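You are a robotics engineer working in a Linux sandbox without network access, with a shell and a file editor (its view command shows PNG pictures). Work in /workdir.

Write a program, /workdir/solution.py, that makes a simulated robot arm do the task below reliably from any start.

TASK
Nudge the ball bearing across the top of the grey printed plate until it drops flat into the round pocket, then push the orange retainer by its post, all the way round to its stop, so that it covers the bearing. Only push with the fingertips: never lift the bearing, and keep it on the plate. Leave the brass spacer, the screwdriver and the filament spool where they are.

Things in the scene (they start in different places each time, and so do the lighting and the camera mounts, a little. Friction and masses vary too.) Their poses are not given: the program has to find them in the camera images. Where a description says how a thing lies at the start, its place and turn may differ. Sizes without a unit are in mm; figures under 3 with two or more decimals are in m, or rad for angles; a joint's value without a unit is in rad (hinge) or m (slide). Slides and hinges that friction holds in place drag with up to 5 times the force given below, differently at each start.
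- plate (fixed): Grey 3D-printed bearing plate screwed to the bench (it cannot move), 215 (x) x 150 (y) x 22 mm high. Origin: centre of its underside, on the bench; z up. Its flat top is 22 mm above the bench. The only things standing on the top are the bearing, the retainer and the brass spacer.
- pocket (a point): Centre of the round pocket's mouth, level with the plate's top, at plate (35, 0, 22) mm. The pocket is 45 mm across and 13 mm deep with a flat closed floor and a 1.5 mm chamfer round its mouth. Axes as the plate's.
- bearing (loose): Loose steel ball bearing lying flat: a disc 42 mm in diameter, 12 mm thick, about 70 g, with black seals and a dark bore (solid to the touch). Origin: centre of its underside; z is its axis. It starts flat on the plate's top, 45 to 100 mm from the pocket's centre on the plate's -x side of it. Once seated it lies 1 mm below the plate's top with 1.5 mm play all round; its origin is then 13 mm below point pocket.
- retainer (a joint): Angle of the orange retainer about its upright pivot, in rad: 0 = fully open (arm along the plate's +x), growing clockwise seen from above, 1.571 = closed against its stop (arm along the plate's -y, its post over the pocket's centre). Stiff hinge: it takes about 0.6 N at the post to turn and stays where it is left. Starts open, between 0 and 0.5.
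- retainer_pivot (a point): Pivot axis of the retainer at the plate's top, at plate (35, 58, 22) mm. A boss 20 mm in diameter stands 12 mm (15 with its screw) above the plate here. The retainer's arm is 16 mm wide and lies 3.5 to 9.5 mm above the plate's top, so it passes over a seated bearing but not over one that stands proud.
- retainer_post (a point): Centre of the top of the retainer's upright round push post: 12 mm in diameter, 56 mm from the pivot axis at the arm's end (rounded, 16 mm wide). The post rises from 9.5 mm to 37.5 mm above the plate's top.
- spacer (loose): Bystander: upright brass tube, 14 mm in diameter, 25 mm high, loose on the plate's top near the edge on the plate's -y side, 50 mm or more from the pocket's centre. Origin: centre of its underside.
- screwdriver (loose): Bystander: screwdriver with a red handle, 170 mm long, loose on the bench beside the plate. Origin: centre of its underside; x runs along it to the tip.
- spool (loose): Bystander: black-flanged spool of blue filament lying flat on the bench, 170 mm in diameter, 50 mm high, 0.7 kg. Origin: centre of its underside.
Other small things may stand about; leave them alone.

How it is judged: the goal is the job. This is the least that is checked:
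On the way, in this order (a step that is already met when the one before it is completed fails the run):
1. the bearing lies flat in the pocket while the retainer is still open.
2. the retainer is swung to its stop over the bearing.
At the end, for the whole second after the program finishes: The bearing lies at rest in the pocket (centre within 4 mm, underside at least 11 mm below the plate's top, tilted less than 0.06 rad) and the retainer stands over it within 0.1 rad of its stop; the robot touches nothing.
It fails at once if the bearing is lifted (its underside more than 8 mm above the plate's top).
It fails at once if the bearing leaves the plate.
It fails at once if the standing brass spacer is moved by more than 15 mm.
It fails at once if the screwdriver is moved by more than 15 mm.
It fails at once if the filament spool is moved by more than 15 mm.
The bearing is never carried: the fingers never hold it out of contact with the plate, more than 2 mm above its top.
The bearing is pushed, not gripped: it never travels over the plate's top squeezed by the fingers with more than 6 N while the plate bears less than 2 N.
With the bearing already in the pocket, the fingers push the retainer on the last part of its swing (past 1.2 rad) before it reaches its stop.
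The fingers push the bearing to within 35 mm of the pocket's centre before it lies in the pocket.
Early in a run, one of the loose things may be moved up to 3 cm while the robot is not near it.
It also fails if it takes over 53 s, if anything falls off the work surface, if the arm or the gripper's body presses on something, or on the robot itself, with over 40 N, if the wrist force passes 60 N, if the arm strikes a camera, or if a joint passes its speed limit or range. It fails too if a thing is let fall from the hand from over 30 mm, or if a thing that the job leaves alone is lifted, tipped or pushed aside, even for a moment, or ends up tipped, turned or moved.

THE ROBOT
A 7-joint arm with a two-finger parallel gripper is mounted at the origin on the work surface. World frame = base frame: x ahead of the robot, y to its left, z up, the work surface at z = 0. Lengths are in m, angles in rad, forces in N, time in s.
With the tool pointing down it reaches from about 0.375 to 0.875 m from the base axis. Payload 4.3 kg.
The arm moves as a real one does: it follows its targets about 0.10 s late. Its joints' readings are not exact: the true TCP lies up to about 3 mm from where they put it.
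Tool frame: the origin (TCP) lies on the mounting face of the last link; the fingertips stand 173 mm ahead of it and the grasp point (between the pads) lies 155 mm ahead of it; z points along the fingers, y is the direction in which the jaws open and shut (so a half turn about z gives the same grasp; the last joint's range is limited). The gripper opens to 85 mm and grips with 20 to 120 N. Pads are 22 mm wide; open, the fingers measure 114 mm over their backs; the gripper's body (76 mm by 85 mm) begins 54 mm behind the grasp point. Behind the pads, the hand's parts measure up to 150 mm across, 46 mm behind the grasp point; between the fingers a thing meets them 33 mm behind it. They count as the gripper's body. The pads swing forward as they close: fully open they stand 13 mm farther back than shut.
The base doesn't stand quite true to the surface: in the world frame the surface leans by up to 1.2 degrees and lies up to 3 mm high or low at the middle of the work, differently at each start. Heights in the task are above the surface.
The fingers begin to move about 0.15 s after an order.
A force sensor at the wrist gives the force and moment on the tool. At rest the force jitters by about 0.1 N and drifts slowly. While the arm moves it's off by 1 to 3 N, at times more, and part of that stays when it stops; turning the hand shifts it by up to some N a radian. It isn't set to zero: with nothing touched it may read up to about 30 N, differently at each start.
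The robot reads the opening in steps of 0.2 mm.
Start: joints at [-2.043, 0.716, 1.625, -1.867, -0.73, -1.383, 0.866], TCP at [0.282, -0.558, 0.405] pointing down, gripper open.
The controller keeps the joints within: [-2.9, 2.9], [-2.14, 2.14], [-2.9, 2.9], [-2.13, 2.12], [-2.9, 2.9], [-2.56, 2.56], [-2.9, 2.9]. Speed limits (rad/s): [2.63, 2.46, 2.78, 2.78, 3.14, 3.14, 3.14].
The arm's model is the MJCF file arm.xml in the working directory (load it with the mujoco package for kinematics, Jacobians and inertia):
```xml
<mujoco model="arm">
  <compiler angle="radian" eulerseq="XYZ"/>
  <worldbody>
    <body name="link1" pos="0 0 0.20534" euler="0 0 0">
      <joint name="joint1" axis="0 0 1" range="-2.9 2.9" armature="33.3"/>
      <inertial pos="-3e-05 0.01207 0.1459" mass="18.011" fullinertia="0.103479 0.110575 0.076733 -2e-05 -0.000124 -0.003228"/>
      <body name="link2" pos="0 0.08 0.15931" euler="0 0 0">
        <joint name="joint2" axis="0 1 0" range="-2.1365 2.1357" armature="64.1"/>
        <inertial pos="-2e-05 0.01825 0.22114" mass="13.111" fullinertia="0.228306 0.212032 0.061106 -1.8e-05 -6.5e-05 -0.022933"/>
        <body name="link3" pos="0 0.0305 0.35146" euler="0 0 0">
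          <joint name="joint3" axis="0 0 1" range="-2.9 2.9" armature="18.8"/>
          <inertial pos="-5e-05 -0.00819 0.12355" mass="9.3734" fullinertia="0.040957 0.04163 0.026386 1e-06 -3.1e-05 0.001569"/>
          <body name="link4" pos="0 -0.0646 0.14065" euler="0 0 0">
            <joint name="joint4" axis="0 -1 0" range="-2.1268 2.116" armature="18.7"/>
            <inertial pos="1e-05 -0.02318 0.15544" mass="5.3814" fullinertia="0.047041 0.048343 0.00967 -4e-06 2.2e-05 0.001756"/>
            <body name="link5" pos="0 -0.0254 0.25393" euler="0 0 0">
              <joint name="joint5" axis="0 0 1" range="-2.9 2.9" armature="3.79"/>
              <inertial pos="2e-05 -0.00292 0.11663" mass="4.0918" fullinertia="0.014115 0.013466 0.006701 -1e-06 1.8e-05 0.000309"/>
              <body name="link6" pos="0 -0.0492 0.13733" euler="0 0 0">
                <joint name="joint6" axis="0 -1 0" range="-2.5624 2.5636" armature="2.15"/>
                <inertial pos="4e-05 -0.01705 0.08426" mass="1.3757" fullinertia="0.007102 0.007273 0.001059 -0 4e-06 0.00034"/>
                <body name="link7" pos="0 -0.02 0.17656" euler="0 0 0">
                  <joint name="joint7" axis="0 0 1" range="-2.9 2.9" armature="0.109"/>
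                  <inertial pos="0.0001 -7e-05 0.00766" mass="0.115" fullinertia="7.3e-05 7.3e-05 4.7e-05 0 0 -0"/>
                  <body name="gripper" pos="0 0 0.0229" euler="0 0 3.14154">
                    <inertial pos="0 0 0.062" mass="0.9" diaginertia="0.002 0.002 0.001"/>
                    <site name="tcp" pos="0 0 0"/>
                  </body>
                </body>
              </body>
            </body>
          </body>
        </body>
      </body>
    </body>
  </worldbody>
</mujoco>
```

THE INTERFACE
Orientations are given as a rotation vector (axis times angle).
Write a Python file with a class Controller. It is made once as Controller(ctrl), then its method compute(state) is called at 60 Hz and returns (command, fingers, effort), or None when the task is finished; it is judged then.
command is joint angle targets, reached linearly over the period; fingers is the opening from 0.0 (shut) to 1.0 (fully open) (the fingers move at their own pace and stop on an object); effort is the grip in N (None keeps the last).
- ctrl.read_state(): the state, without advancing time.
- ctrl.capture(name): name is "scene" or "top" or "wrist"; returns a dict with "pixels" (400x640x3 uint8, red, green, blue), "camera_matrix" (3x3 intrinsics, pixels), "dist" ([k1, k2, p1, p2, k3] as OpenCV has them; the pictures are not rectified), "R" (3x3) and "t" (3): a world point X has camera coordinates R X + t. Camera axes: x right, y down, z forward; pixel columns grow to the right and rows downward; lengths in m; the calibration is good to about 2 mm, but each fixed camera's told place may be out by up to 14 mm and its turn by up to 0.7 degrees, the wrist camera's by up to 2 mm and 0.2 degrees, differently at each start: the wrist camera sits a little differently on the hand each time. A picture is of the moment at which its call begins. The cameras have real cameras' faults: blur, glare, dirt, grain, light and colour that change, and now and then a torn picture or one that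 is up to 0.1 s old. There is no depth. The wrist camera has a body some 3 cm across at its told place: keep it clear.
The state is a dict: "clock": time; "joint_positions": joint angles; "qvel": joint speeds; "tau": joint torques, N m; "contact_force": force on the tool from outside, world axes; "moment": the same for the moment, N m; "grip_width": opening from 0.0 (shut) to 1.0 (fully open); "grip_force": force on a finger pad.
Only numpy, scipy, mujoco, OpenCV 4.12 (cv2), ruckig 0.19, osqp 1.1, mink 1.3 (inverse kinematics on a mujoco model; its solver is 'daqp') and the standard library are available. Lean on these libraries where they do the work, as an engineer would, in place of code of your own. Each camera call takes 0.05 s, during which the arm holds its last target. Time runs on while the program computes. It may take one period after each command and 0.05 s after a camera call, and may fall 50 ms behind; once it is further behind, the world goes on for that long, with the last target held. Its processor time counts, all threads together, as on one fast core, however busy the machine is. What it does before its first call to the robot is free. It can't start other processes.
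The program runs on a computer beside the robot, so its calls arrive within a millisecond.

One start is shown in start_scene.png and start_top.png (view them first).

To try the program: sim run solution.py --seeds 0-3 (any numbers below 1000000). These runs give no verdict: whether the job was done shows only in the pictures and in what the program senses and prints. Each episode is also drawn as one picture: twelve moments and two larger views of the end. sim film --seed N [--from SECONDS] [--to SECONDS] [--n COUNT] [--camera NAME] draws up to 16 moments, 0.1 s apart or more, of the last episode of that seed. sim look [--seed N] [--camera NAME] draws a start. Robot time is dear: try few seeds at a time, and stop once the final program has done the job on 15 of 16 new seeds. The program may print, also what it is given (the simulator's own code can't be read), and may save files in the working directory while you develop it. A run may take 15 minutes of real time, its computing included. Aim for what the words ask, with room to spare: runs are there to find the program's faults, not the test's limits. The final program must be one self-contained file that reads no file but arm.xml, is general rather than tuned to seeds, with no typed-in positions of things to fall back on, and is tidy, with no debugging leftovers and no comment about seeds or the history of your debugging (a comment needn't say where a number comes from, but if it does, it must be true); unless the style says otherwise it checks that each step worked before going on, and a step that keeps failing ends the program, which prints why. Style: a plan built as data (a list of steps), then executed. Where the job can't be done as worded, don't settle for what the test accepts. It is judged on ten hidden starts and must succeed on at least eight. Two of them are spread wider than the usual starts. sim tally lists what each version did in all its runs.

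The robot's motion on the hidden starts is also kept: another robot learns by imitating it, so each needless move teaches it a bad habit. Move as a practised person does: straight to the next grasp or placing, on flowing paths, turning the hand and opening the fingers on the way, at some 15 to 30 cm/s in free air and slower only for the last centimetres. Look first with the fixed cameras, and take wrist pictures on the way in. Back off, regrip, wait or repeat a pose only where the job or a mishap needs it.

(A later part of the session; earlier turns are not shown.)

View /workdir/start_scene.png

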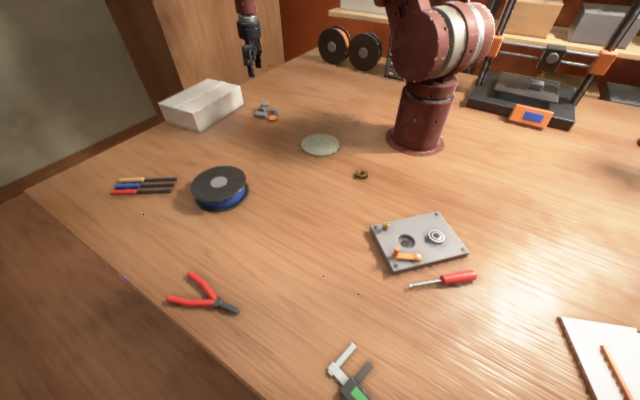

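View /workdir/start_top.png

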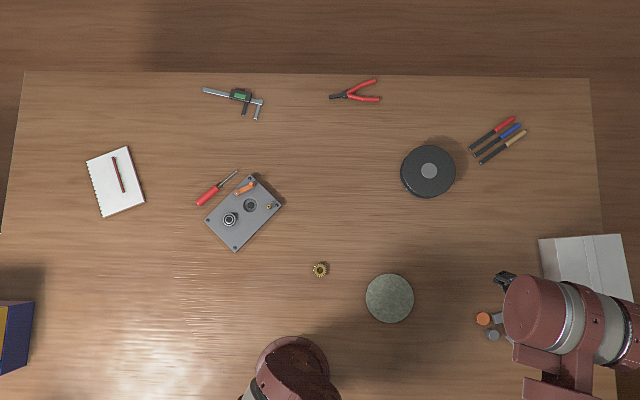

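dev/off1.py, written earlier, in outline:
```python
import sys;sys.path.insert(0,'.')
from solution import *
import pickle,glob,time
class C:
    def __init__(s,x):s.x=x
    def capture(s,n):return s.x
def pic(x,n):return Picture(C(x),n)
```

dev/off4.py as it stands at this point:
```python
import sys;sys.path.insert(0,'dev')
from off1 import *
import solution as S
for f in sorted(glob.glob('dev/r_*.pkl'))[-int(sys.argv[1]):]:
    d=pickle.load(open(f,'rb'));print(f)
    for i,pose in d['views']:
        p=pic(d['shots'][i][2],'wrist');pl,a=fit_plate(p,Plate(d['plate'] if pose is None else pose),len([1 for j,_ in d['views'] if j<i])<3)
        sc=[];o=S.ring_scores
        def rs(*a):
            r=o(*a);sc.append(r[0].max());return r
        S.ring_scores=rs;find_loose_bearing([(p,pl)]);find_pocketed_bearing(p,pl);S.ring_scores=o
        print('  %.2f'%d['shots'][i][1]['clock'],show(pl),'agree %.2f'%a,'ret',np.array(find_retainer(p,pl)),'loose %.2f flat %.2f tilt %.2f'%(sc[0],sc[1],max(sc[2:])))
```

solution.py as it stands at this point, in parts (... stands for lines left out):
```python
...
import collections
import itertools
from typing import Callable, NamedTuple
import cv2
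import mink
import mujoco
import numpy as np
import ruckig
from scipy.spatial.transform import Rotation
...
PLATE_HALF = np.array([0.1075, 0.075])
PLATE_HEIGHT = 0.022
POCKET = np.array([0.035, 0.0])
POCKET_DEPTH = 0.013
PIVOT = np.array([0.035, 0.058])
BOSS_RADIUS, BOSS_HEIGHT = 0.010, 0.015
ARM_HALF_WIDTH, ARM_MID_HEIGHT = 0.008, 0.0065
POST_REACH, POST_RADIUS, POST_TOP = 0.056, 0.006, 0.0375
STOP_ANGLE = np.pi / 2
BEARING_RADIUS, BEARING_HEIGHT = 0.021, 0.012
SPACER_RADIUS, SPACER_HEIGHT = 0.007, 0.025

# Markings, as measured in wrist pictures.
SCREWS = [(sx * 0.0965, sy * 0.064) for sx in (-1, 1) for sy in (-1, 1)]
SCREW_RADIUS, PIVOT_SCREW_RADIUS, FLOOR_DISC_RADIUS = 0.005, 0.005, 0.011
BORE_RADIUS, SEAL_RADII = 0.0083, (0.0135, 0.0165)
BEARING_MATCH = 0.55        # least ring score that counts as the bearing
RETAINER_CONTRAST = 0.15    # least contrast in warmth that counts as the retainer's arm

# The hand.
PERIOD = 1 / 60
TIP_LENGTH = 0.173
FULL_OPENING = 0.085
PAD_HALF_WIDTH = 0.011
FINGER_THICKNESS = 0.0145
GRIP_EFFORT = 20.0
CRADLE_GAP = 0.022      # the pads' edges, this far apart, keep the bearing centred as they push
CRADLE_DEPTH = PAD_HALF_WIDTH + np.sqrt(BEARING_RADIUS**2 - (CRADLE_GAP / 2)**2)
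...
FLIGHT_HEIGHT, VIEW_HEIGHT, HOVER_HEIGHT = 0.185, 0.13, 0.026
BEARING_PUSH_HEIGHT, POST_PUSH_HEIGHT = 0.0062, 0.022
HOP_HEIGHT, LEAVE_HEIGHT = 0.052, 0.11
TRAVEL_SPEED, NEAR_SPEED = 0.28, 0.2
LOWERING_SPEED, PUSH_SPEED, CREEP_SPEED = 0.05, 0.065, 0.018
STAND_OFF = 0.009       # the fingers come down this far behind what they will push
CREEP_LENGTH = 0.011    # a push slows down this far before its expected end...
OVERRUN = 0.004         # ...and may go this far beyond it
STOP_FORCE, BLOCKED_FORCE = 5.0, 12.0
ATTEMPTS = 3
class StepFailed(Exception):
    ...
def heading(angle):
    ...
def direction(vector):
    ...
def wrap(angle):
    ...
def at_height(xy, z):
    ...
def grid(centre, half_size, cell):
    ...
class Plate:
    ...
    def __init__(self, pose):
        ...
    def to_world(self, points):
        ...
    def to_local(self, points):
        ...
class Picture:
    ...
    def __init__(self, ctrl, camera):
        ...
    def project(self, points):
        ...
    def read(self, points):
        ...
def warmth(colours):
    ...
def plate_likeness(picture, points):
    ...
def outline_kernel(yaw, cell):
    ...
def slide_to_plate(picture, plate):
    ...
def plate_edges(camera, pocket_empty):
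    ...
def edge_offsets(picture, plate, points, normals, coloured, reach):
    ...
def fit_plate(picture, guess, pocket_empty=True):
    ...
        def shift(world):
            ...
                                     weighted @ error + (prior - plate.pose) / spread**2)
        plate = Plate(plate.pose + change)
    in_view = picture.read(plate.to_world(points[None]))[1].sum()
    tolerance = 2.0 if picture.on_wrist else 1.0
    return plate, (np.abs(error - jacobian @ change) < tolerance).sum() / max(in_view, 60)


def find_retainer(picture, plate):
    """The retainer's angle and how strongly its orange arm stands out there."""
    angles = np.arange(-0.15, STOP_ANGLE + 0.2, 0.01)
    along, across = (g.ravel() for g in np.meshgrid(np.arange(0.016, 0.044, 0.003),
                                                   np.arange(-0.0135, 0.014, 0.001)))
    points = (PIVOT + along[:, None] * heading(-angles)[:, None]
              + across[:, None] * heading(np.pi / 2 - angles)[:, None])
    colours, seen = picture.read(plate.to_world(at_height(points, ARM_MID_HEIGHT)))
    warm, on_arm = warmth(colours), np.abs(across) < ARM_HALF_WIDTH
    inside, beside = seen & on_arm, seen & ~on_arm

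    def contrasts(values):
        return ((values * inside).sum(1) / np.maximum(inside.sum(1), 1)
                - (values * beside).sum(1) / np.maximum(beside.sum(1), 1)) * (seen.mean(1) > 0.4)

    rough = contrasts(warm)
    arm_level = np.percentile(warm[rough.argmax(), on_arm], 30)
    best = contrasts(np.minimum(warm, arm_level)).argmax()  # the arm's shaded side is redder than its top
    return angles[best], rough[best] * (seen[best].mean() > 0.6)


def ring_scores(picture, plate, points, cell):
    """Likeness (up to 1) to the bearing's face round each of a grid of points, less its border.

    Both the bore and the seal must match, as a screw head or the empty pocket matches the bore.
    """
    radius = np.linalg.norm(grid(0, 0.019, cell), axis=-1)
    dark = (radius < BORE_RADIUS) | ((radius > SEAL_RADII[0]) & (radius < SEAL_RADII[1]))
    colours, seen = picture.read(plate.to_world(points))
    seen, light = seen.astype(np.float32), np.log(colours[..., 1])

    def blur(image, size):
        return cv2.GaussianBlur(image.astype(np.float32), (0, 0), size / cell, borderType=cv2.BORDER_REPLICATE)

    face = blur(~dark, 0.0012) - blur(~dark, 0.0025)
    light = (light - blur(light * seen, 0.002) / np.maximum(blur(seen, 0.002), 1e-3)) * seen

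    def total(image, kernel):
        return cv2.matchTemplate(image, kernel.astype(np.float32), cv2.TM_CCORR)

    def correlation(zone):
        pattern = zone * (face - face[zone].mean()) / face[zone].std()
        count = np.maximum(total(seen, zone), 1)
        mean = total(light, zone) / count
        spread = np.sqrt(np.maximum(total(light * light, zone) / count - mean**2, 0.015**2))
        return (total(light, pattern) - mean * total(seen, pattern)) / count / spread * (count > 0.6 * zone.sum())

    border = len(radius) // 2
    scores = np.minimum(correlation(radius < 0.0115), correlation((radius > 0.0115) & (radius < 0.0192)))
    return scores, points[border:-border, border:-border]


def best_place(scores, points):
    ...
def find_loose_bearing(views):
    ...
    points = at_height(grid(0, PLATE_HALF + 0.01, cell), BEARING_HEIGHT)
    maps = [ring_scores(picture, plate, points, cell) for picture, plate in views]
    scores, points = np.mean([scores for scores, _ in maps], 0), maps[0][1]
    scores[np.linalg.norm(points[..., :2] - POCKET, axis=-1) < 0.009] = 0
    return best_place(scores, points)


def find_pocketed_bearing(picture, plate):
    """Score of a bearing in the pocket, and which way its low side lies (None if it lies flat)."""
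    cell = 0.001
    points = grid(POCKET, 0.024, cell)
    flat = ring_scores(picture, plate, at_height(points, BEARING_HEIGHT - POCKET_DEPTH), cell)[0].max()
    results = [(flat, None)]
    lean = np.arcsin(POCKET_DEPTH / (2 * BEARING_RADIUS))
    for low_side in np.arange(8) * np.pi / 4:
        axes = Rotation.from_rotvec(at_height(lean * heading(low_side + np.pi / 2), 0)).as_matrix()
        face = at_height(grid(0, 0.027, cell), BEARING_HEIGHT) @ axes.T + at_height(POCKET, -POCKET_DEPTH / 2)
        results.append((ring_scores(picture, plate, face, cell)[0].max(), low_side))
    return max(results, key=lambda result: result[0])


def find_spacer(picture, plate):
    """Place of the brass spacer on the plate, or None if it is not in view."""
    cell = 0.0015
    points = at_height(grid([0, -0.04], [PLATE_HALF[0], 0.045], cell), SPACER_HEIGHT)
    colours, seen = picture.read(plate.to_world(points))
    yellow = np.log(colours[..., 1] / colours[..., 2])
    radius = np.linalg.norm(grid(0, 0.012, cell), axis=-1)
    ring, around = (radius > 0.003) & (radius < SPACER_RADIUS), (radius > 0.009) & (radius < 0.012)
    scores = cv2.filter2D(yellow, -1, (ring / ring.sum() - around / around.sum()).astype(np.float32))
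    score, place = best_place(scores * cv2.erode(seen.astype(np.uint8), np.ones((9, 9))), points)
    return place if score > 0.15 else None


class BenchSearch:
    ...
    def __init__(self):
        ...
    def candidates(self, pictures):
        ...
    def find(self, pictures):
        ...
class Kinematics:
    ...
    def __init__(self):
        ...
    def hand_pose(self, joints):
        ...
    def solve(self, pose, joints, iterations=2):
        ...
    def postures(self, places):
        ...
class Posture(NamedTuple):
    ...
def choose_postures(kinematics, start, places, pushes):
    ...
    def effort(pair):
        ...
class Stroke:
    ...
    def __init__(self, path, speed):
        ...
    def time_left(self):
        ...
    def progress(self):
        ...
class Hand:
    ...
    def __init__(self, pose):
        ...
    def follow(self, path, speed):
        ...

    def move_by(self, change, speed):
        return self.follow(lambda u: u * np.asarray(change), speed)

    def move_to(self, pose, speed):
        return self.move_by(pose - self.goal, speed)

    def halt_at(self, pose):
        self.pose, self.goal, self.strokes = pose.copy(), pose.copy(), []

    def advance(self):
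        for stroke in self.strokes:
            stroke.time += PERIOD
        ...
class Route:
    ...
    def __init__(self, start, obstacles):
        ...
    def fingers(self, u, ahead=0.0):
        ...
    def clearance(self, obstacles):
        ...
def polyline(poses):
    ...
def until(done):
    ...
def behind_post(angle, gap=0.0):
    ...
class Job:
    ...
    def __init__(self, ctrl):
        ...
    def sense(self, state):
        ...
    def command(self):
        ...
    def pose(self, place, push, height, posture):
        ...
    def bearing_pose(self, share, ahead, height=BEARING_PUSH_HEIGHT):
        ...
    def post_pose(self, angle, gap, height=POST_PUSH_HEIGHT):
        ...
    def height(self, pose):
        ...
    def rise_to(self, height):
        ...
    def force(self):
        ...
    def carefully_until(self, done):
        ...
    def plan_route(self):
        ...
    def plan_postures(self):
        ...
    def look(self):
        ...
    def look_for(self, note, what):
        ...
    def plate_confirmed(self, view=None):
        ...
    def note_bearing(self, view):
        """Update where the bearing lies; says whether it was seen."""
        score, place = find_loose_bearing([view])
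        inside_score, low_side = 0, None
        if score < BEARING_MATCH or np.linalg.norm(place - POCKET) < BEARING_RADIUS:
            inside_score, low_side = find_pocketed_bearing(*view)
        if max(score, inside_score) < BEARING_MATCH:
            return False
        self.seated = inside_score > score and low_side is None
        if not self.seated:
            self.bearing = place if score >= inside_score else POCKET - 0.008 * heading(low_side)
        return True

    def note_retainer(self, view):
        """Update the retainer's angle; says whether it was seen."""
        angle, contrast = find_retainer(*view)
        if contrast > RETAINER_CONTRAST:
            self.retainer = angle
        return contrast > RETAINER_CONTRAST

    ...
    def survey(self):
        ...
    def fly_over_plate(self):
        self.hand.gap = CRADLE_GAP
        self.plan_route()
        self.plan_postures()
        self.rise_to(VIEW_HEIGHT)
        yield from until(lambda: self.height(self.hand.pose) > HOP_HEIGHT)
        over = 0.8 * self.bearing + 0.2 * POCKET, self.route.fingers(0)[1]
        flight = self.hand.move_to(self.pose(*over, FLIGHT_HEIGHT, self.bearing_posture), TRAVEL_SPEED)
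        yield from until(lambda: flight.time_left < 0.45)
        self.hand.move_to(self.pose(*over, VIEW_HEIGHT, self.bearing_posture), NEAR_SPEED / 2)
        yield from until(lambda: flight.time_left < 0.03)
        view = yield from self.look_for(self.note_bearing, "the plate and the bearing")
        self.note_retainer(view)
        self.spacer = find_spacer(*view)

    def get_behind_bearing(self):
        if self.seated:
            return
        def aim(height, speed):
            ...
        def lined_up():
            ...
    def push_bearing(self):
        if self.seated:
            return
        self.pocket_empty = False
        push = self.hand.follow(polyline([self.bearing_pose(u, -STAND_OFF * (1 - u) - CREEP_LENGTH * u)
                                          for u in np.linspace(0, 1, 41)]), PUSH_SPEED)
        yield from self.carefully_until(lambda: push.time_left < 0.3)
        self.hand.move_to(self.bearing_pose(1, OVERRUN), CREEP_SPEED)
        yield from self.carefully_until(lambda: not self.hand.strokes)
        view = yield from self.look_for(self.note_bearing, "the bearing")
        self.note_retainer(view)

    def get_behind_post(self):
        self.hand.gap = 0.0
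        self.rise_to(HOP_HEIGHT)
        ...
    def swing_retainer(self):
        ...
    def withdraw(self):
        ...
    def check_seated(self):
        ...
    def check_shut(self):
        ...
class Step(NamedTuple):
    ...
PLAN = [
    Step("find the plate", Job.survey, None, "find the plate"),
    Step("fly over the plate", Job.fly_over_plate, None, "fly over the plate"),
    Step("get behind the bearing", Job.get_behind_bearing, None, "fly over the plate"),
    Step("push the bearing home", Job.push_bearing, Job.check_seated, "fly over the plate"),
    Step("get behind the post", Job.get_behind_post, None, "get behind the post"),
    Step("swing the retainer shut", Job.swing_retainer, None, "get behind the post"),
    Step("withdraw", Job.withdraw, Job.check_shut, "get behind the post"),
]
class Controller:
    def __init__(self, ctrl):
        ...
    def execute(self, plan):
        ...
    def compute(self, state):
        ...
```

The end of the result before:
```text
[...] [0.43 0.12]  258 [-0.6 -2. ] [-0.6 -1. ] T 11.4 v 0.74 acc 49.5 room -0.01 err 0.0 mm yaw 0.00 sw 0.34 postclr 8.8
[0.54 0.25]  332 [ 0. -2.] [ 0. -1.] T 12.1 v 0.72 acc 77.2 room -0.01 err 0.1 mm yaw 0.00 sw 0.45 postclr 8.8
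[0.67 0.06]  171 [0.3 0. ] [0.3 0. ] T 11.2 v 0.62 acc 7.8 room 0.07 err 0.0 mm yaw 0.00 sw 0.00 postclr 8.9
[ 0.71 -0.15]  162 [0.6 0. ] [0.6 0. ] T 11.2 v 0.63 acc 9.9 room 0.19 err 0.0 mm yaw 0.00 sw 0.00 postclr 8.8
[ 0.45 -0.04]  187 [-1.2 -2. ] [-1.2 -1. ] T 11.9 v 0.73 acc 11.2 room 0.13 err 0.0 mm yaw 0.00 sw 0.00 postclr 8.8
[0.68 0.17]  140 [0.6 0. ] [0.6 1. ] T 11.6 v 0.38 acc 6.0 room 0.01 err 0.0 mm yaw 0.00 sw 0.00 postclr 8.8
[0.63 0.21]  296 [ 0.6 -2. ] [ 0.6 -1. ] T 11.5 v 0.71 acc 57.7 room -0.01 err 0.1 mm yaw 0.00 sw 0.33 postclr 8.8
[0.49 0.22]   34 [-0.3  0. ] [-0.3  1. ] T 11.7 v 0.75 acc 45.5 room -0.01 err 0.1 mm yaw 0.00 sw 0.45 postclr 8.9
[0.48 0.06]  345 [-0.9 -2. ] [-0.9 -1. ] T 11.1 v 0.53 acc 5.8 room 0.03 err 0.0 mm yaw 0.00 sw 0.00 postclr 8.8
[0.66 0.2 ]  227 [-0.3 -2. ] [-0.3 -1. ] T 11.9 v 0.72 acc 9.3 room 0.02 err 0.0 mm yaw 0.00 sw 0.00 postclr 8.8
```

```bash
cd /workdir; cat > dev/off5.py <<'E'
import sys;sys.path.insert(0,'dev')
from off1 import *
import solution as S
R=[]
for f in sorted(glob.glob('dev/r_*.pkl'))[-2:]:
    d=pickle.load(open(f,'rb'));print(f);row=[]
    for i,pose in (d['views'][0],d['views'][3],d['views'][-1]):
        p=pic(d['shots'][i][2],'wrist');pl,a=fit_plate(p,Plate(d['plate'] if pose is None else pose),False)
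        sc=[];o=S.ring_scores
        def rs(*a):
            r=o(*a);sc.append(r[0].max());return r
        S.ring_scores=rs;find_pocketed_bearing(p,pl);S.ring_scores=o;print(np.array(sc))
        print(np.array([ring_scores(p,pl,at_height(grid(POCKET,.026,.001),z),.001)[0].max() for z in np.arange(-.013,.012,.003)]))
        G=grid([.05,.025],.06,.00025)[::-1];im=p.read(pl.to_world(at_height(G,.0065)))[0][...,::-1].clip(0,255).astype('u1').copy()
        for x in(.027,.035,.043):cv2.line(im,(int(240+(x-.05)*4000),0),(int(240+(x-.05)*4000),480),(0,255,0))
        cv2.line(im,(0,108),(480,108),(0,255,0));row.append(im)
    R.append(np.hstack(row))
cv2.imwrite('dev/o.png',np.vstack(R))
E
python3 dev/off5.py
```

View /workdir/dev/o.png

```text
dev/r_1799217299772.pkl
[0.21 0.26 0.22 0.19 0.23 0.2  0.22 0.18 0.22]
[0.26 0.26 0.25 0.24 0.23 0.21 0.19 0.18 0.16]
[0.95 0.61 0.67 0.73 0.69 0.72 0.71 0.74 0.7 ]
[0.58 0.75 0.87 0.94 0.95 0.89 0.76 0.61 0.42]
[0.54 0.42 0.49 0.53 0.55 0.58 0.58 0.54 0.43]
[0.47 0.51 0.53 0.53 0.54 0.55 0.55 0.54 0.52]
dev/r_1799217313948.pkl
[0.18 0.17 0.17 0.22 0.21 0.15 0.13 0.18 0.2 ]
[0.21 0.19 0.2  0.17 0.17 0.16 0.15 0.15 0.14]
[0.88 0.8  0.81 0.7  0.62 0.65 0.79 0.84 0.83]
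[0.28 0.44 0.62 0.75 0.88 0.92 0.86 0.8  0.67]
[0.47 0.49 0.47 0.44 0.28 0.35 0.33 0.42 0.49]
[0.43 0.44 0.45 0.46 0.47 0.48 0.48 0.49 0.5 ]
```

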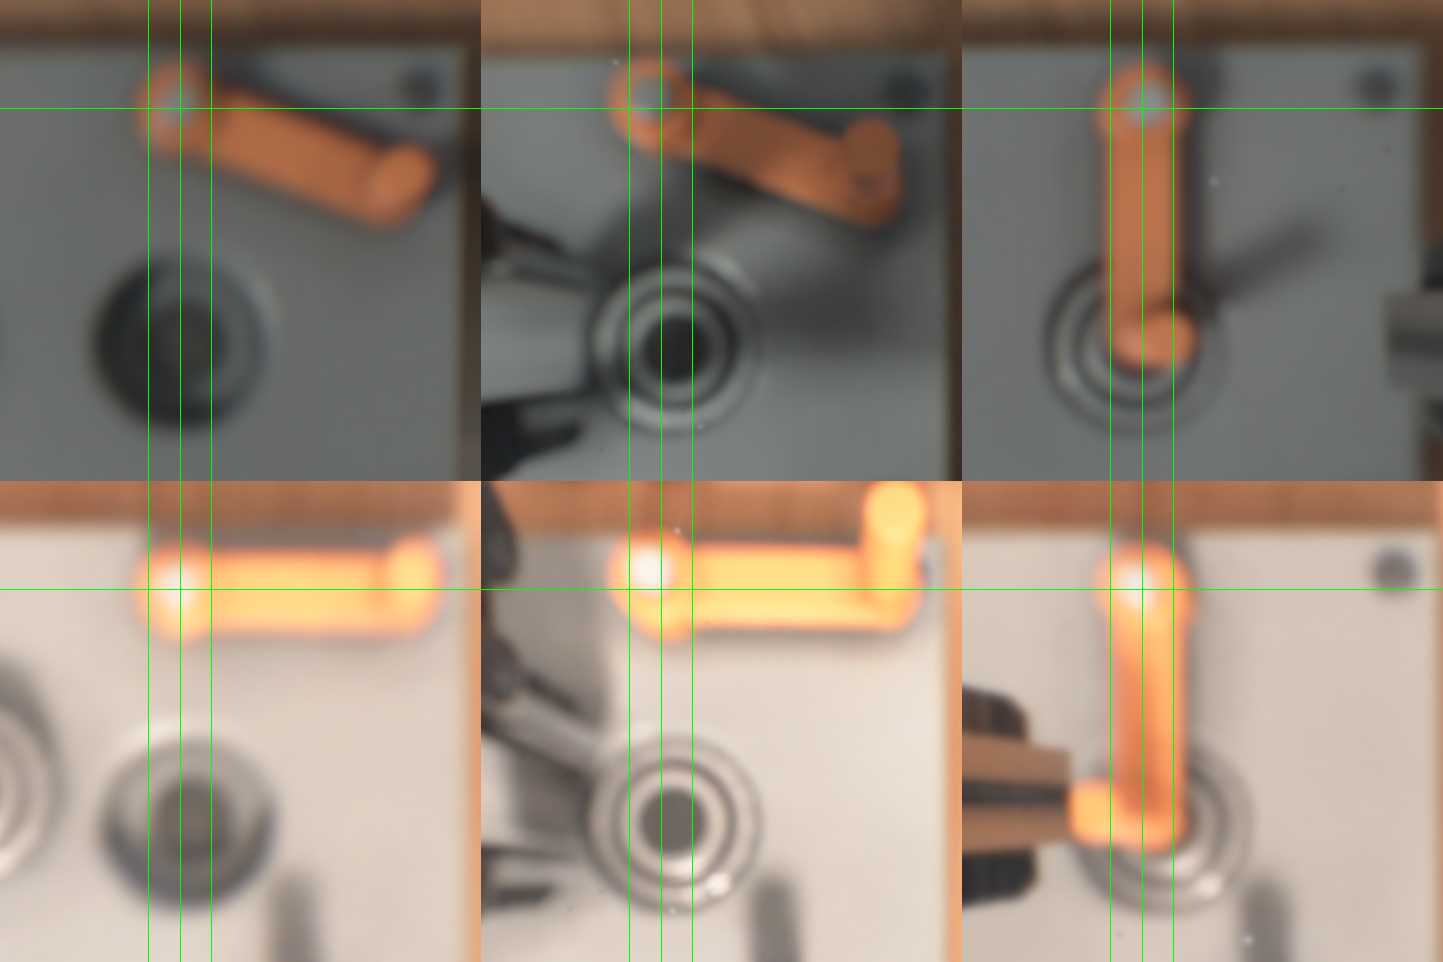

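```bash
cd /workdir; cat > dev/ed.py <<'E'
class Ed:
    def __enter__(e): e.s=open('solution.py').read(); return e
    def __exit__(e,t,*a):
        if t is None: open('solution.py','w').write(e.s)
    def rep(e,a,b):
        assert e.s.count(a)==1,(a,e.s.count(a)); e.s=e.s.replace(a,b)
    def between(e,a,b,new):
        i=e.s.index(a);j=e.s.index(b,i);e.s=e.s[:i]+new+e.s[j:]
E
python3 - <<'E'
import sys;sys.path.insert(0,'dev')
from ed import Ed
with Ed() as e:
  e.between("def find_retainer","def ring_scores",'''def find_retainer(picture, plate):
    """The retainer's angle and how strongly its orange arm stands out there."""
    angles = np.arange(-0.15, STOP_ANGLE + 0.2, 0.01)
    along, across = (g.ravel() for g in np.meshgrid(np.arange(0.016, 0.047, 0.003),
                                                   np.arange(-0.0135, 0.014, 0.001)))
    points = (PIVOT + along[:, None] * heading(-angles)[:, None]
              + across[:, None] * heading(np.pi / 2 - angles)[:, None])
    colours, seen = picture.read(plate.to_world(at_height(points, ARM_MID_HEIGHT)))
    orange = (colours[..., 0] - colours[..., 2]) / np.median(colours[..., 1])
    weights = along**2 * seen
    inside, beside = weights * (np.abs(across) < ARM_HALF_WIDTH), weights * (np.abs(across) > ARM_HALF_WIDTH)
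    contrast = ((orange * inside).sum(1) / np.maximum(inside.sum(1), 1e-9)
                - (orange * beside).sum(1) / np.maximum(beside.sum(1), 1e-9)) * (seen.mean(1) > 0.4)
    best = contrast.argmax()
    return angles[best], contrast[best] * (seen[best].mean() > 0.6)


''')
  e.between("def find_pocketed_bearing","def find_spacer",'''def find_pocketed_bearing(picture, plate, low_side):
    """Scores of a bearing lying flat in the pocket, and of one with only its low side down in it."""
    cell = 0.001
    flat = max(ring_scores(picture, plate, at_height(grid(POCKET, 0.023, cell), height), cell)[0].max()
               for height in BEARING_HEIGHT - POCKET_DEPTH + np.array([-0.001, 0.002]))
    tipped = 0
    for sunk in (0.008, 0.016):     # distance from the rim it rests on to its centre
        lean = np.arcsin(POCKET_DEPTH / (BEARING_RADIUS + sunk + 0.004))
        axes = Rotation.from_rotvec(at_height(lean * heading(low_side + np.pi / 2), 0)).as_matrix()
        underside = at_height(POCKET - 0.003 * heading(low_side), BEARING_RADIUS * np.sin(lean) - POCKET_DEPTH)
        face = at_height(grid(0, 0.025, cell), BEARING_HEIGHT) @ axes.T + underside
        tipped = max(tipped, ring_scores(picture, plate, face, cell)[0].max())
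    return flat, tipped


''')
  e.rep('''    for sunk in (0.008, 0.016):     # distance from the rim it rests on to its centre
        lean = np.arcsin(POCKET_DEPTH / (BEARING_RADIUS + sunk + 0.004))
''','''    for lean in (0.33, 0.5):
''')
  e.between("        score, place = find_loose_bearing([view])","    def note_retainer",'''        loose, place = find_loose_bearing([view])
        flat = tipped = 0
        push = self.route.fingers(1)[1]
        if not self.pocket_empty:
            flat, tipped = find_pocketed_bearing(*view, push)
        if max(loose, flat, tipped) < BEARING_MATCH:
            return False
        self.seated = flat > max(loose, tipped - 0.03)
        if not self.seated:
            self.bearing = place if loose > tipped else POCKET - 0.008 * heading(push)
        return True

''')
  e.rep('''    def halt_at''','''    def swing_to(self, pose, speed):
        """Move in a shallow arc, bowed away from the robot's base so that the elbow need not fold up."""
        start = self.goal.copy()
        change, middle = pose - start, (pose + start)[:2] / 2
        bulge = (np.linalg.norm(start[:2]) + np.linalg.norm(pose[:2])) / 2 - np.linalg.norm(middle)
        bow = np.r_[bulge * heading(direction(middle)), 0, 0, 0.15 * change[4]]
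        return self.follow(lambda u: u * change + 4 * u * (1 - u) * bow, speed)

    def halt_at''')
  e.rep("flight = self.hand.move_to(","flight = self.hand.swing_to(")
  e.rep("in warmth that","in orange that")
E
sed -i 's/find_pocketed_bearing(p,pl)/find_pocketed_bearing(p,pl,0.)/; s/(sc\[0\],sc\[1\],max(sc\[2:\]))/(sc[0],max(sc[1:3]),max(sc[3:]))/' dev/off4.py dev/off1.py
python3 dev/off4.py 2;python3 dev/off1.py | grep -v both| cut -c1-100 | grep -v pkl | head -50;  python3 dev/sweep.py 0 50 | awk '{print}' | sort -t'c' -k3 -n -r | head -20
```

```text
dev/r_1799217299772.pkl
  2.98 [514.64  51.44  24.75] [160.99  -0.19   0.1 ] agree 0.73 ret [0.37 0.71] loose 0.68 flat 0.19 tilt 0.31
  3.57 [514.96  52.19  23.48] [160.97  -0.47   0.03] agree 0.90 ret [0.37 0.75] loose 0.87 flat 0.20 tilt 0.25
  4.00 [515.14  52.47  23.31] [160.93  -0.34  -0.  ] agree 0.70 ret [1.53 0.  ] loose 0.92 flat 0.26 tilt 0.26
  6.75 [515.86  50.72  24.32] [160.65  -0.13  -0.12] agree 0.71 ret [0.38 0.81] loose 0.41 flat 0.94 tilt 0.64
  11.93 [513.12  57.36  22.65] [160.83  -0.55   0.03] agree 0.96 ret [1.58 0.67] loose 0.54 flat 0.54 tilt 0.38
dev/r_1799217313948.pkl
  3.57 [605.68 -95.39  25.51] [185.44  -0.     0.  ] agree 0.91 ret [-0.02  0.29] loose 0.75 flat 0.18 tilt 0.19
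  4.15 [605.32 -95.16  25.6 ] [185.5    0.05   0.16] agree 0.85 ret [-0.02  0.27] loose 0.85 flat 0.21 tilt 0.24
  4.57 [605.43 -95.13  25.35] [185.41   0.01  -0.08] agree 0.87 ret [-0.04  0.17] loose 0.84 flat 0.25 tilt 0.24
  6.87 [605.63 -95.14  24.43] [185.42   0.13  -0.19] agree 0.68 ret [-0.04  0.21] loose 0.60 flat 0.90 tilt 0.82
  7.05 [605.9  -95.45  25.42] [185.39   0.03  -0.08] agree 0.70 ret [-0.02  0.22] loose 0.56 flat 0.90 tilt 0.78
  12.17 [606.41 -95.58  26.9 ] [185.31   0.17  -0.03] agree 0.89 ret [1.51 0.46] loose 0.43 flat 0.47 tilt 0.48
  15.12 [606.64 -95.44  26.69] [185.31   0.12  -0.01] agree 0.87 ret [1.5  0.43] loose 0.45 flat 0.48 tilt 0.49
  18.07 [606.39 -95.55  26.83] [185.31   0.17  -0.02] agree 0.90 ret [1.51 0.48] loose 0.44 flat 0.48 tilt 0.48
   [507.21  72.04  22.  ] [161.32  -0.    -0.  ] 0.97 [0.39 0.63] 0.77 [-48.    -6.88]
   [528.66  54.62  21.99] [161.76   0.    -0.  ] 0.96 [0.4  0.52] 0.71 [-48.38  -7.2 ]
   [615.97 -96.81  22.  ] [185.36   0.    -0.  ] 0.99 [0.01 0.62] 0.69 [-18.31   7.2 ]
   [ 591.25 -103.81   22.01] [185.79  -0.     0.  ] 0.82 [0.01 0.42] 0.59 [-19.46   8.4 ]
   [526.04  44.77  22.01] [212.94   0.    -0.  ] 0.94 [0.16 0.77] 0.63 [-49.01  -7.64]
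   [512.79  51.87  21.99] [213.26   0.     0.  ] 0.85 [0.18 0.52] 0.53 [-48.52  -6.22]
   [641.92 -67.6   22.  ] [29.66 -0.    0.  ] 0.95 [-0.01  0.75] 0.74 [-64.77  34.08]
   [643.52 -54.81  22.  ] [29.83 -0.   -0.  ] 0.94 [0.   0.49] 0.48 [-60.96  33.6 ]
   [633.16 179.74  22.  ] [282.03   0.    -0.  ] 0.8 [0.28 0.45] 0.81 [-57.85  -3.6 ]
   [630.68 177.04  22.01] [283.38   0.    -0.  ] 0.79 [0.26 0.56] 0.78 [-58.8   -3.68]
   [587.78   2.63  22.  ] [208.57  -0.     0.  ] 0.96 [0.37 0.78] 0.72 [-53.17 -32.73]
   [585.24  -1.05  22.01] [209.39  -0.    -0.  ] 0.75 [0.3  0.59] 0.63 [-54.1 -33.6]
   [464.68 120.55  22.  ] [261.43   0.    -0.  ] 0.98 [0.11 0.76] 0.78 [-19.2   25.83]
   [453.26 129.33  22.01] [261.52   0.    -0.  ] 0.8 [0.12 0.64] 0.45 [-19.2   26.91]
   [590.79 -94.21  22.  ] [315.24   0.    -0.  ] 0.98 [0.3  0.78] 0.74 [-37.2   -0.69]
   [599.47 -91.63  22.01] [315.96   0.    -0.  ] 0.98 [0.32 0.49] 0.59 [-38.4    0.05]
   [641.92 -67.6   22.  ] [29.66 -0.    0.  ] 0.95 [-0.01  0.75] 0.74 [-64.77  34.08]
   [643.52 -54.81  22.  ] [29.83 -0.   -0.  ] 0.94 [0.   0.49] 0.48 [-60.96  33.6 ]
    w [634.34 -57.2   23.84] [29.05 -0.08  0.13] 0.91 [-0.02  0.81] 0.84 [-62.38  32.97] [ 69.83 -57
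    w [635.44 -57.12  23.79] [29.13 -0.27 -0.  ] 0.89 [-0.02  0.82] 0.86 [-62.53  32.68] [ 68.58 -57
    w [635.66 -57.53  23.12] [29.13 -0.45  0.01] 0.85 [0.34 0.  ] 0.85 [-62.4   33.05] None pk 0.17 
    w [635.35 -57.37  23.54] [29.09 -0.28  0.07] 0.79 [-0.02  0.8 ] 0.25 [73.72 61.09] [ 69.79 -57.2
   [526.04  44.77  22.01] [212.94   0.    -0.  ] 0.94 [0.16 0.77] 0.63 [-49.01  -7.64]
   [512.79  51.87  21.99] [213.26   0.     0.  ] 0.85 [0.18 0.52] 0.53 [-48.52  -6.22]
    w [509.77  44.32  22.69] [212.44   0.19  -0.08] 0.88 [0.15 0.78] 0.78 [-48.99  -6.19] [ 54.42 -5
    w [509.77  44.39  22.97] [212.44   0.13  -0.13] 0.93 [0.17 0.8 ] 0.82 [-48.95  -6.  ] [ 53.83 -5
    w [509.9   44.49  22.39] [212.64  -0.    -0.  ] 0.86 [1.07 0.  ] 0.83 [-49.2  -6. ] None pk 0.22
    w [510.11  44.31  21.91] [212.55   0.18   0.01] 0.88 [0.16 0.76] 0.26 [ 55.81 -50.33] [ 54.14 -5
   [615.97 -96.81  22.  ] [185.36   0.    -0.  ] 0.99 [0.01 0.62] 0.69 [-18.31   7.2 ]
   [ 591.25 -103.81   22.01] [185.79  -0.     0.  ] 0.82 [0.01 0.42] 0.59 [-19.46   8.4 ]
    w [605.14 -95.43  25.15] [185.52  -0.06   0.12] 0.93 [-0.01  0.32] 0.81 [-18.     7.83] [ 64.15 
    w [605.1  -95.08  26.09] [185.39   0.19   0.1 ] 0.86 [-0.02  0.22] 0.87 [-18.    7.9] [ 63.72 -4
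    w [605.43 -95.1   25.95] [185.45   0.16   0.1 ] 0.89 [-0.02  0.23] 0.86 [-18.     7.87] None pk 
    w [605.3  -95.11  24.94] [185.57   0.19  -0.18] 0.81 [-0.03  0.24] 0.24 [ 81.6  -37.65] [ 63.89 
   [507.21  72.04  22.  ] [161.32  -0.    -0.  ] 0.97 [0.39 0.63] 0.77 [-48.    -6.88]
   [528.66  54.62  21.99] [161.76   0.    -0.  ] 0.96 [0.4  0.52] 0.71 [-48.38  -7.2 ]
    w [515.59  51.15  23.45] [160.85  -0.2    0.06] 0.92 [0.35 0.76] 0.92 [-46.04  -7.2 ] [ 65.19 -5
    w [514.47  52.09  24.58] [160.84  -0.33   0.06] 0.88 [0.37 0.78] 0.93 [-46.89  -7.2 ] [ 63.32 -5
    w [514.9   52.13  24.19] [160.83  -0.11   0.03] 0.81 [0.36 0.76] 0.26 [-36.96  -8.38] [ 62.88 -5
    w [515.77  51.28  24.33] [160.78  -0.09   0.07] 0.78 [0.35 0.7 ] 0.25 [-22.57  56.4 ] [ 65.2 -58
   [633.16 179.74  22.  ] [282.03   0.    -0.  ] 0.8 [0.28 0.45] 0.81 [-57.85  -3.6 ]
   [630.68 177.04  22.01] [283.38   0.    -0.  ] 0.79 [0.26 0.56] 0.78 [-58.8   -3.68]
    w [627.67 181.04  25.25] [282.24   0.35   0.05] 0.94 [0.26 0.95] 0.84 [-57.6  -2.4] [ 48.25 -49.
    w [627.62 179.8   25.16] [282.43   0.5    0.05] 0.92 [0.26 0.99] 0.38 [-56.4  -2.4] [ 46.55 -49.
    w [627.76 179.77  24.67] [282.41   0.42   0.13] 0.91 [0.25 0.98] 0.33 [55.98 24.99] [ 46.47 -49.
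    w [628.15 181.04  24.29] [282.32   0.33  -0.06] 0.89 [0.25 0.93] 0.26 [84.6  46.89] [ 48.38 -48.
   [587.78   2.63  22.  ] [208.57  -0.     0.  ] 0.96 [0.37 0.78] 0.72 [-53.17 -32.73]
   [585.24  -1.05  22.01] [209.39  -0.    -0.  ] 0.75 [0.3  0.59] 0.63 [-54.1 -33.6]
    w [594.59   3.76  23.26] [208.66  -0.21   0.  ] 0.93 [0.33 0.81] 0.9 [-52.8  -32.53] [ 75.77 -53
    w [593.72   3.22  24.24] [208.57  -0.27   0.07] 0.85 [0.35 0.82] 0.88 [-53.33 -32.55] [ 74.23 -5
[0.45 0.18]  137 [-1.2 -2. ] [-1.2  0. ] T 13.4 v 0.87 acc 109.1 room 0.00 err 0.1 mm yaw 0.00 sw 0.32 postclr 8.9
[ 0.52 -0.12]  242 [ 0. -2.] [ 0. -1.] T 10.9 v 0.69 acc 51.8 room 0.00 err 0.0 mm yaw 0.00 sw 0.12 postclr 8.8
[ 0.45 -0.04]  187 [-1.2 -2. ] [-1.2 -1. ] T 11.9 v 0.73 acc 11.2 room 0.16 err 0.0 mm yaw 0.00 sw 0.00 postclr 8.8
[0.68 0.04]  107 [0.6 0. ] [0.6 0. ] T 11.2 v 0.71 acc 10.9 room 0.19 err 0.0 mm yaw 0.00 sw 0.00 postclr 8.8
[0.55 0.13]  256 [-0.3 -2. ] [-0.3 -1. ] T 11.6 v 0.70 acc 10.9 room 0.22 err 0.0 mm yaw 0.00 sw 0.00 postclr 8.8
[ 0.7  -0.17]  302 [ 0.6 -2. ] [ 0.6 -1. ] T 11.2 v 0.70 acc 10.9 room 0.22 err 0.0 mm yaw 0.00 sw 0.00 postclr 8.9
[0.54 0.2 ]   81 [-0.3  0. ] [-0.3  0. ] T 11.8 v 0.72 acc 10.8 room 0.22 err 0.0 mm yaw 0.00 sw 0.00 postclr 8.9
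[ 0.63 -0.05]   63 [0.3 0. ] [0.3 0. ] T 11.2 v 0.72 acc 10.7 room 0.22 err 0.0 mm yaw 0.00 sw 0.00 postclr 8.8
[ 0.57 -0.1 ]  288 [ 0.3 -2. ] [ 0.3 -1. ] T 11.4 v 0.70 acc 10.7 room 0.22 err 0.0 mm yaw 0.00 sw 0.00 postclr 8.8
[ 0.54 -0.01]  194 [-0.6 -2. ] [-0.6 -1. ] T 10.5 v 0.75 acc 10.3 room 0.18 err 0.0 mm yaw 0.00 sw 0.00 postclr 8.8
[ 0.54 -0.15]  226 [ 0. -2.] [ 0. -1.] T 11.7 v 0.72 acc 10.2 room 0.22 err 0.0 mm yaw 0.00 sw 0.00 postclr 8.8
[0.45 0.09]   98 [-0.3  0. ] [-0.6  0. ] T 12.2 v 0.57 acc 10.0 room 0.10 err 0.0 mm yaw 0.00 sw 0.00 postclr 8.8
[ 0.71 -0.15]  162 [0.6 0. ] [0.6 0. ] T 11.2 v 0.63 acc 9.9 room 0.21 err 0.0 mm yaw 0.00 sw 0.00 postclr 8.8
[ 0.47 -0.07]  211 [-0.6 -2. ] [-0.6 -1. ] T 11.1 v 0.77 acc 9.9 room 0.17 err 0.0 mm yaw 0.00 sw 0.00 postclr 8.8
[0.47 0.12]  189 [-0.9 -2. ] [-0.9 -1. ] T 11.7 v 0.79 acc 9.8 room 0.15 err 0.0 mm yaw 0.00 sw 0.00 postclr 8.8
[0.43 0.12]  258 [-0.6 -2. ] [-0.6 -1. ] T 11.6 v 0.74 acc 9.8 room 0.18 err 0.0 mm yaw 0.00 sw 0.00 postclr 8.8
[0.54 0.25]  332 [ 0. -2.] [ 0. -1.] T 12.4 v 0.65 acc 9.7 room 0.22 err 0.0 mm yaw 0.00 sw 0.00 postclr 8.8
[0.43 0.19]  353 [-0.6 -2. ] [-0.6 -1. ] T 11.7 v 0.60 acc 9.6 room 0.20 err 0.0 mm yaw 0.00 sw 0.00 postclr 8.8
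[0.66 0.2 ]  227 [-0.3 -2. ] [-0.3 -1. ] T 12.2 v 0.72 acc 9.3 room 0.22 err 0.0 mm yaw 0.00 sw 0.00 postclr 8.8
[0.49 0.22]   34 [-0.3  0. ] [-0.3  1. ] T 11.9 v 0.60 acc 9.3 room 0.22 err 0.0 mm yaw 0.00 sw 0.00 postclr 8.9
```

```bash
cd /workdir; python3 - <<'E'
import sys;sys.path.insert(0,'dev')
from ed import Ed
with Ed() as e:
  e.between("def find_retainer","def ring_scores",'''def find_retainer(picture, plate):
    """The retainer's angle and how strongly its orange arm stands out there."""
    angles = np.arange(-0.15, STOP_ANGLE + 0.2, 0.01)
    along, across = (g.ravel() for g in np.meshgrid(np.arange(0.013, 0.049, 0.003),
                                                   np.arange(-0.0155, 0.016, 0.001)))
    points = (PIVOT + along[:, None] * heading(-angles)[:, None]
              + across[:, None] * heading(np.pi / 2 - angles)[:, None])
    colours, seen = picture.read(plate.to_world(at_height(points, ARM_MID_HEIGHT)))
    orange = seen * (colours[..., 0] - colours[..., 2]) / np.median(colours[..., 1])
    bloom = np.arange(-2, 3) * 0.001    # a bright arm seems to spread sideways into its own shadow
    off_axis = np.abs(across[:, None] - bloom)
    inside, beside = 1.0 * (off_axis < ARM_HALF_WIDTH), 1.0 * (np.abs(off_axis - ARM_HALF_WIDTH - 0.003) < 0.003)
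    contrast = orange @ inside / np.maximum(seen @ inside, 1) - orange @ beside / np.maximum(seen @ beside, 1)
    contrast = contrast.max(1) * (seen.mean(1) > 0.4)
    best = contrast.argmax()
    return angles[best], contrast[best] * (seen[best].mean() > 0.6)


''')
  e.rep('''        self.note_retainer(view)
        self.spacer = find_spacer(*view)
''','''        self.note_retainer(view)
        self.spacer = find_spacer(*view)
        self.plan_route()
        if abs(wrap(self.route.fingers(0)[1] - over[1])) > 0.2:     # the bearing has moved since the survey
            self.plan_postures()
''')
E
python3 dev/off4.py 2 | cut -c1-100;python3 dev/off1.py | grep -v both| cut -c1-85 | grep -v pkl | head -52;  python3 dev/sweep.py 0 50 |  sort -t'c' -k3 -n -r | head -5
```

```text
dev/r_1799217299772.pkl
  2.98 [514.64  51.44  24.75] [160.99  -0.19   0.1 ] agree 0.73 ret [0.37 0.71] loose 0.68 flat 0.19
  3.57 [514.96  52.19  23.48] [160.97  -0.47   0.03] agree 0.90 ret [0.39 0.75] loose 0.87 flat 0.20
  4.00 [515.14  52.47  23.31] [160.93  -0.34  -0.  ] agree 0.70 ret [1.54 0.  ] loose 0.92 flat 0.26
  6.75 [515.86  50.72  24.32] [160.65  -0.13  -0.12] agree 0.71 ret [0.38 0.76] loose 0.41 flat 0.94
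  11.93 [513.12  57.36  22.65] [160.83  -0.55   0.03] agree 0.96 ret [1.58 0.7 ] loose 0.54 flat 0.5
dev/r_1799217313948.pkl
  3.57 [605.68 -95.39  25.51] [185.44  -0.     0.  ] agree 0.91 ret [0.01 0.3 ] loose 0.75 flat 0.18
  4.15 [605.32 -95.16  25.6 ] [185.5    0.05   0.16] agree 0.85 ret [0.04 0.28] loose 0.85 flat 0.21
  4.57 [605.43 -95.13  25.35] [185.41   0.01  -0.08] agree 0.87 ret [0.02 0.17] loose 0.84 flat 0.25
  6.87 [605.63 -95.14  24.43] [185.42   0.13  -0.19] agree 0.68 ret [0.01 0.21] loose 0.60 flat 0.90
  7.05 [605.9  -95.45  25.42] [185.39   0.03  -0.08] agree 0.70 ret [-0.02  0.22] loose 0.56 flat 0.
  12.17 [606.41 -95.58  26.9 ] [185.31   0.17  -0.03] agree 0.89 ret [1.57 0.46] loose 0.43 flat 0.4
  15.12 [606.64 -95.44  26.69] [185.31   0.12  -0.01] agree 0.87 ret [1.56 0.43] loose 0.45 flat 0.4
  18.07 [606.39 -95.55  26.83] [185.31   0.17  -0.02] agree 0.90 ret [1.57 0.48] loose 0.44 flat 0.4
   [507.21  72.04  22.  ] [161.32  -0.    -0.  ] 0.97 [0.36 0.63] 0.77 [-48.    -6.88
   [528.66  54.62  21.99] [161.76   0.    -0.  ] 0.96 [0.35 0.52] 0.71 [-48.38  -7.2 
   [615.97 -96.81  22.  ] [185.36   0.    -0.  ] 0.99 [0.01 0.64] 0.69 [-18.31   7.2 
   [ 591.25 -103.81   22.01] [185.79  -0.     0.  ] 0.82 [0.01 0.42] 0.59 [-19.46   8
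   [526.04  44.77  22.01] [212.94   0.    -0.  ] 0.94 [0.18 0.76] 0.63 [-49.01  -7.64
   [512.79  51.87  21.99] [213.26   0.     0.  ] 0.85 [0.16 0.51] 0.53 [-48.52  -6.22
   [641.92 -67.6   22.  ] [29.66 -0.    0.  ] 0.95 [-0.01  0.76] 0.74 [-64.77  34.08]
   [643.52 -54.81  22.  ] [29.83 -0.   -0.  ] 0.94 [-0.03  0.5 ] 0.48 [-60.96  33.6 ]
   [633.16 179.74  22.  ] [282.03   0.    -0.  ] 0.8 [0.23 0.46] 0.81 [-57.85  -3.6 ]
   [630.68 177.04  22.01] [283.38   0.    -0.  ] 0.79 [0.28 0.56] 0.78 [-58.8   -3.68
   [587.78   2.63  22.  ] [208.57  -0.     0.  ] 0.96 [0.35 0.78] 0.72 [-53.17 -32.73
   [585.24  -1.05  22.01] [209.39  -0.    -0.  ] 0.75 [0.3  0.58] 0.63 [-54.1 -33.6]
   [464.68 120.55  22.  ] [261.43   0.    -0.  ] 0.98 [0.11 0.75] 0.78 [-19.2   25.83
   [453.26 129.33  22.01] [261.52   0.    -0.  ] 0.8 [0.12 0.63] 0.45 [-19.2   26.91]
   [590.79 -94.21  22.  ] [315.24   0.    -0.  ] 0.98 [0.3  0.78] 0.74 [-37.2   -0.69
   [599.47 -91.63  22.01] [315.96   0.    -0.  ] 0.98 [0.32 0.5 ] 0.59 [-38.4    0.05
   [641.92 -67.6   22.  ] [29.66 -0.    0.  ] 0.95 [-0.01  0.76] 0.74 [-64.77  34.08]
   [643.52 -54.81  22.  ] [29.83 -0.   -0.  ] 0.94 [-0.03  0.5 ] 0.48 [-60.96  33.6 ]
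    w [634.34 -57.2   23.84] [29.05 -0.08  0.13] 0.91 [0.01 0.85] 0.84 [-62.38  32.97
    w [635.44 -57.12  23.79] [29.13 -0.27 -0.  ] 0.89 [0.01 0.87] 0.86 [-62.53  32.68
    w [635.66 -57.53  23.12] [29.13 -0.45  0.01] 0.85 [0.27 0.  ] 0.85 [-62.4   33.05
    w [635.35 -57.37  23.54] [29.09 -0.28  0.07] 0.79 [0.01 0.84] 0.25 [73.72 61.09] 
   [526.04  44.77  22.01] [212.94   0.    -0.  ] 0.94 [0.18 0.76] 0.63 [-49.01  -7.64
   [512.79  51.87  21.99] [213.26   0.     0.  ] 0.85 [0.16 0.51] 0.53 [-48.52  -6.22
    w [509.77  44.32  22.69] [212.44   0.19  -0.08] 0.88 [0.18 0.79] 0.78 [-48.99  -6
    w [509.77  44.39  22.97] [212.44   0.13  -0.13] 0.93 [0.2 0.8] 0.82 [-48.95  -6. 
    w [509.9   44.49  22.39] [212.64  -0.    -0.  ] 0.86 [0.98 0.  ] 0.83 [-49.2  -6.
    w [510.11  44.31  21.91] [212.55   0.18   0.01] 0.88 [0.18 0.75] 0.26 [ 55.81 -50
   [615.97 -96.81  22.  ] [185.36   0.    -0.  ] 0.99 [0.01 0.64] 0.69 [-18.31   7.2 
   [ 591.25 -103.81   22.01] [185.79  -0.     0.  ] 0.82 [0.01 0.42] 0.59 [-19.46   8
    w [605.14 -95.43  25.15] [185.52  -0.06   0.12] 0.93 [0.01 0.32] 0.81 [-18.     7
    w [605.1  -95.08  26.09] [185.39   0.19   0.1 ] 0.86 [0.03 0.24] 0.87 [-18.    7.
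    w [605.43 -95.1   25.95] [185.45   0.16   0.1 ] 0.89 [0.   0.24] 0.86 [-18.     7
    w [605.3  -95.11  24.94] [185.57   0.19  -0.18] 0.81 [0.02 0.25] 0.24 [ 81.6  -37
   [507.21  72.04  22.  ] [161.32  -0.    -0.  ] 0.97 [0.36 0.63] 0.77 [-48.    -6.88
   [528.66  54.62  21.99] [161.76   0.    -0.  ] 0.96 [0.35 0.52] 0.71 [-48.38  -7.2 
    w [515.59  51.15  23.45] [160.85  -0.2    0.06] 0.92 [0.37 0.75] 0.92 [-46.04  -7
    w [514.47  52.09  24.58] [160.84  -0.33   0.06] 0.88 [0.37 0.78] 0.93 [-46.89  -7
    w [514.9   52.13  24.19] [160.83  -0.11   0.03] 0.81 [0.36 0.76] 0.26 [-36.96  -8
    w [515.77  51.28  24.33] [160.78  -0.09   0.07] 0.78 [0.35 0.73] 0.25 [-22.57  56
   [633.16 179.74  22.  ] [282.03   0.    -0.  ] 0.8 [0.23 0.46] 0.81 [-57.85  -3.6 ]
   [630.68 177.04  22.01] [283.38   0.    -0.  ] 0.79 [0.28 0.56] 0.78 [-58.8   -3.68
    w [627.67 181.04  25.25] [282.24   0.35   0.05] 0.94 [0.28 0.95] 0.84 [-57.6  -2.
    w [627.62 179.8   25.16] [282.43   0.5    0.05] 0.92 [0.29 0.99] 0.38 [-56.4  -2.
    w [627.76 179.77  24.67] [282.41   0.42   0.13] 0.91 [0.29 0.98] 0.33 [55.98 24.9
    w [628.15 181.04  24.29] [282.32   0.33  -0.06] 0.89 [0.27 0.93] 0.26 [84.6  46.8
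   [587.78   2.63  22.  ] [208.57  -0.     0.  ] 0.96 [0.35 0.78] 0.72 [-53.17 -32.73
   [585.24  -1.05  22.01] [209.39  -0.    -0.  ] 0.75 [0.3  0.58] 0.63 [-54.1 -33.6]
    w [594.59   3.76  23.26] [208.66  -0.21   0.  ] 0.93 [0.36 0.82] 0.9 [-52.8  -32.
    w [593.72   3.22  24.24] [208.57  -0.27   0.07] 0.85 [0.35 0.83] 0.88 [-53.33 -32
    w [594.03   3.49  23.36] [208.48   0.     0.07] 0.89 [0.41 0.8 ] 0.91 [-53.19 -32
    w [594.83   3.6   23.46] [208.5    0.14  -0.01] 0.83 [0.32 0.78] 0.25 [64.11 19.9
[0.45 0.18]  137 [-1.2 -2. ] [-1.2  0. ] T 13.4 v 0.87 acc 109.1 room 0.00 err 0.1 mm yaw 0.00 sw 0.32 postclr 8.9
[ 0.45 -0.04]  187 [-1.2 -2. ] [-1.2 -1. ] T 11.9 v 0.73 acc 11.2 room 0.16 err 0.0 mm yaw 0.00 sw 0.00 postclr 8.8
[0.49 0.22]   34 [-0.6  0. ] [-0.6  0. ] T 11.7 v 0.72 acc 11.0 room 0.21 err 0.0 mm yaw 0.00 sw 0.00 postclr 8.8
[0.68 0.04]  107 [0.6 0. ] [0.6 0. ] T 11.2 v 0.71 acc 10.9 room 0.19 err 0.0 mm yaw 0.00 sw 0.00 postclr 8.8
[0.55 0.13]  256 [-0.3 -2. ] [-0.3 -1. ] T 11.6 v 0.70 acc 10.9 room 0.22 err 0.0 mm yaw 0.00 sw 0.00 postclr 8.8
```

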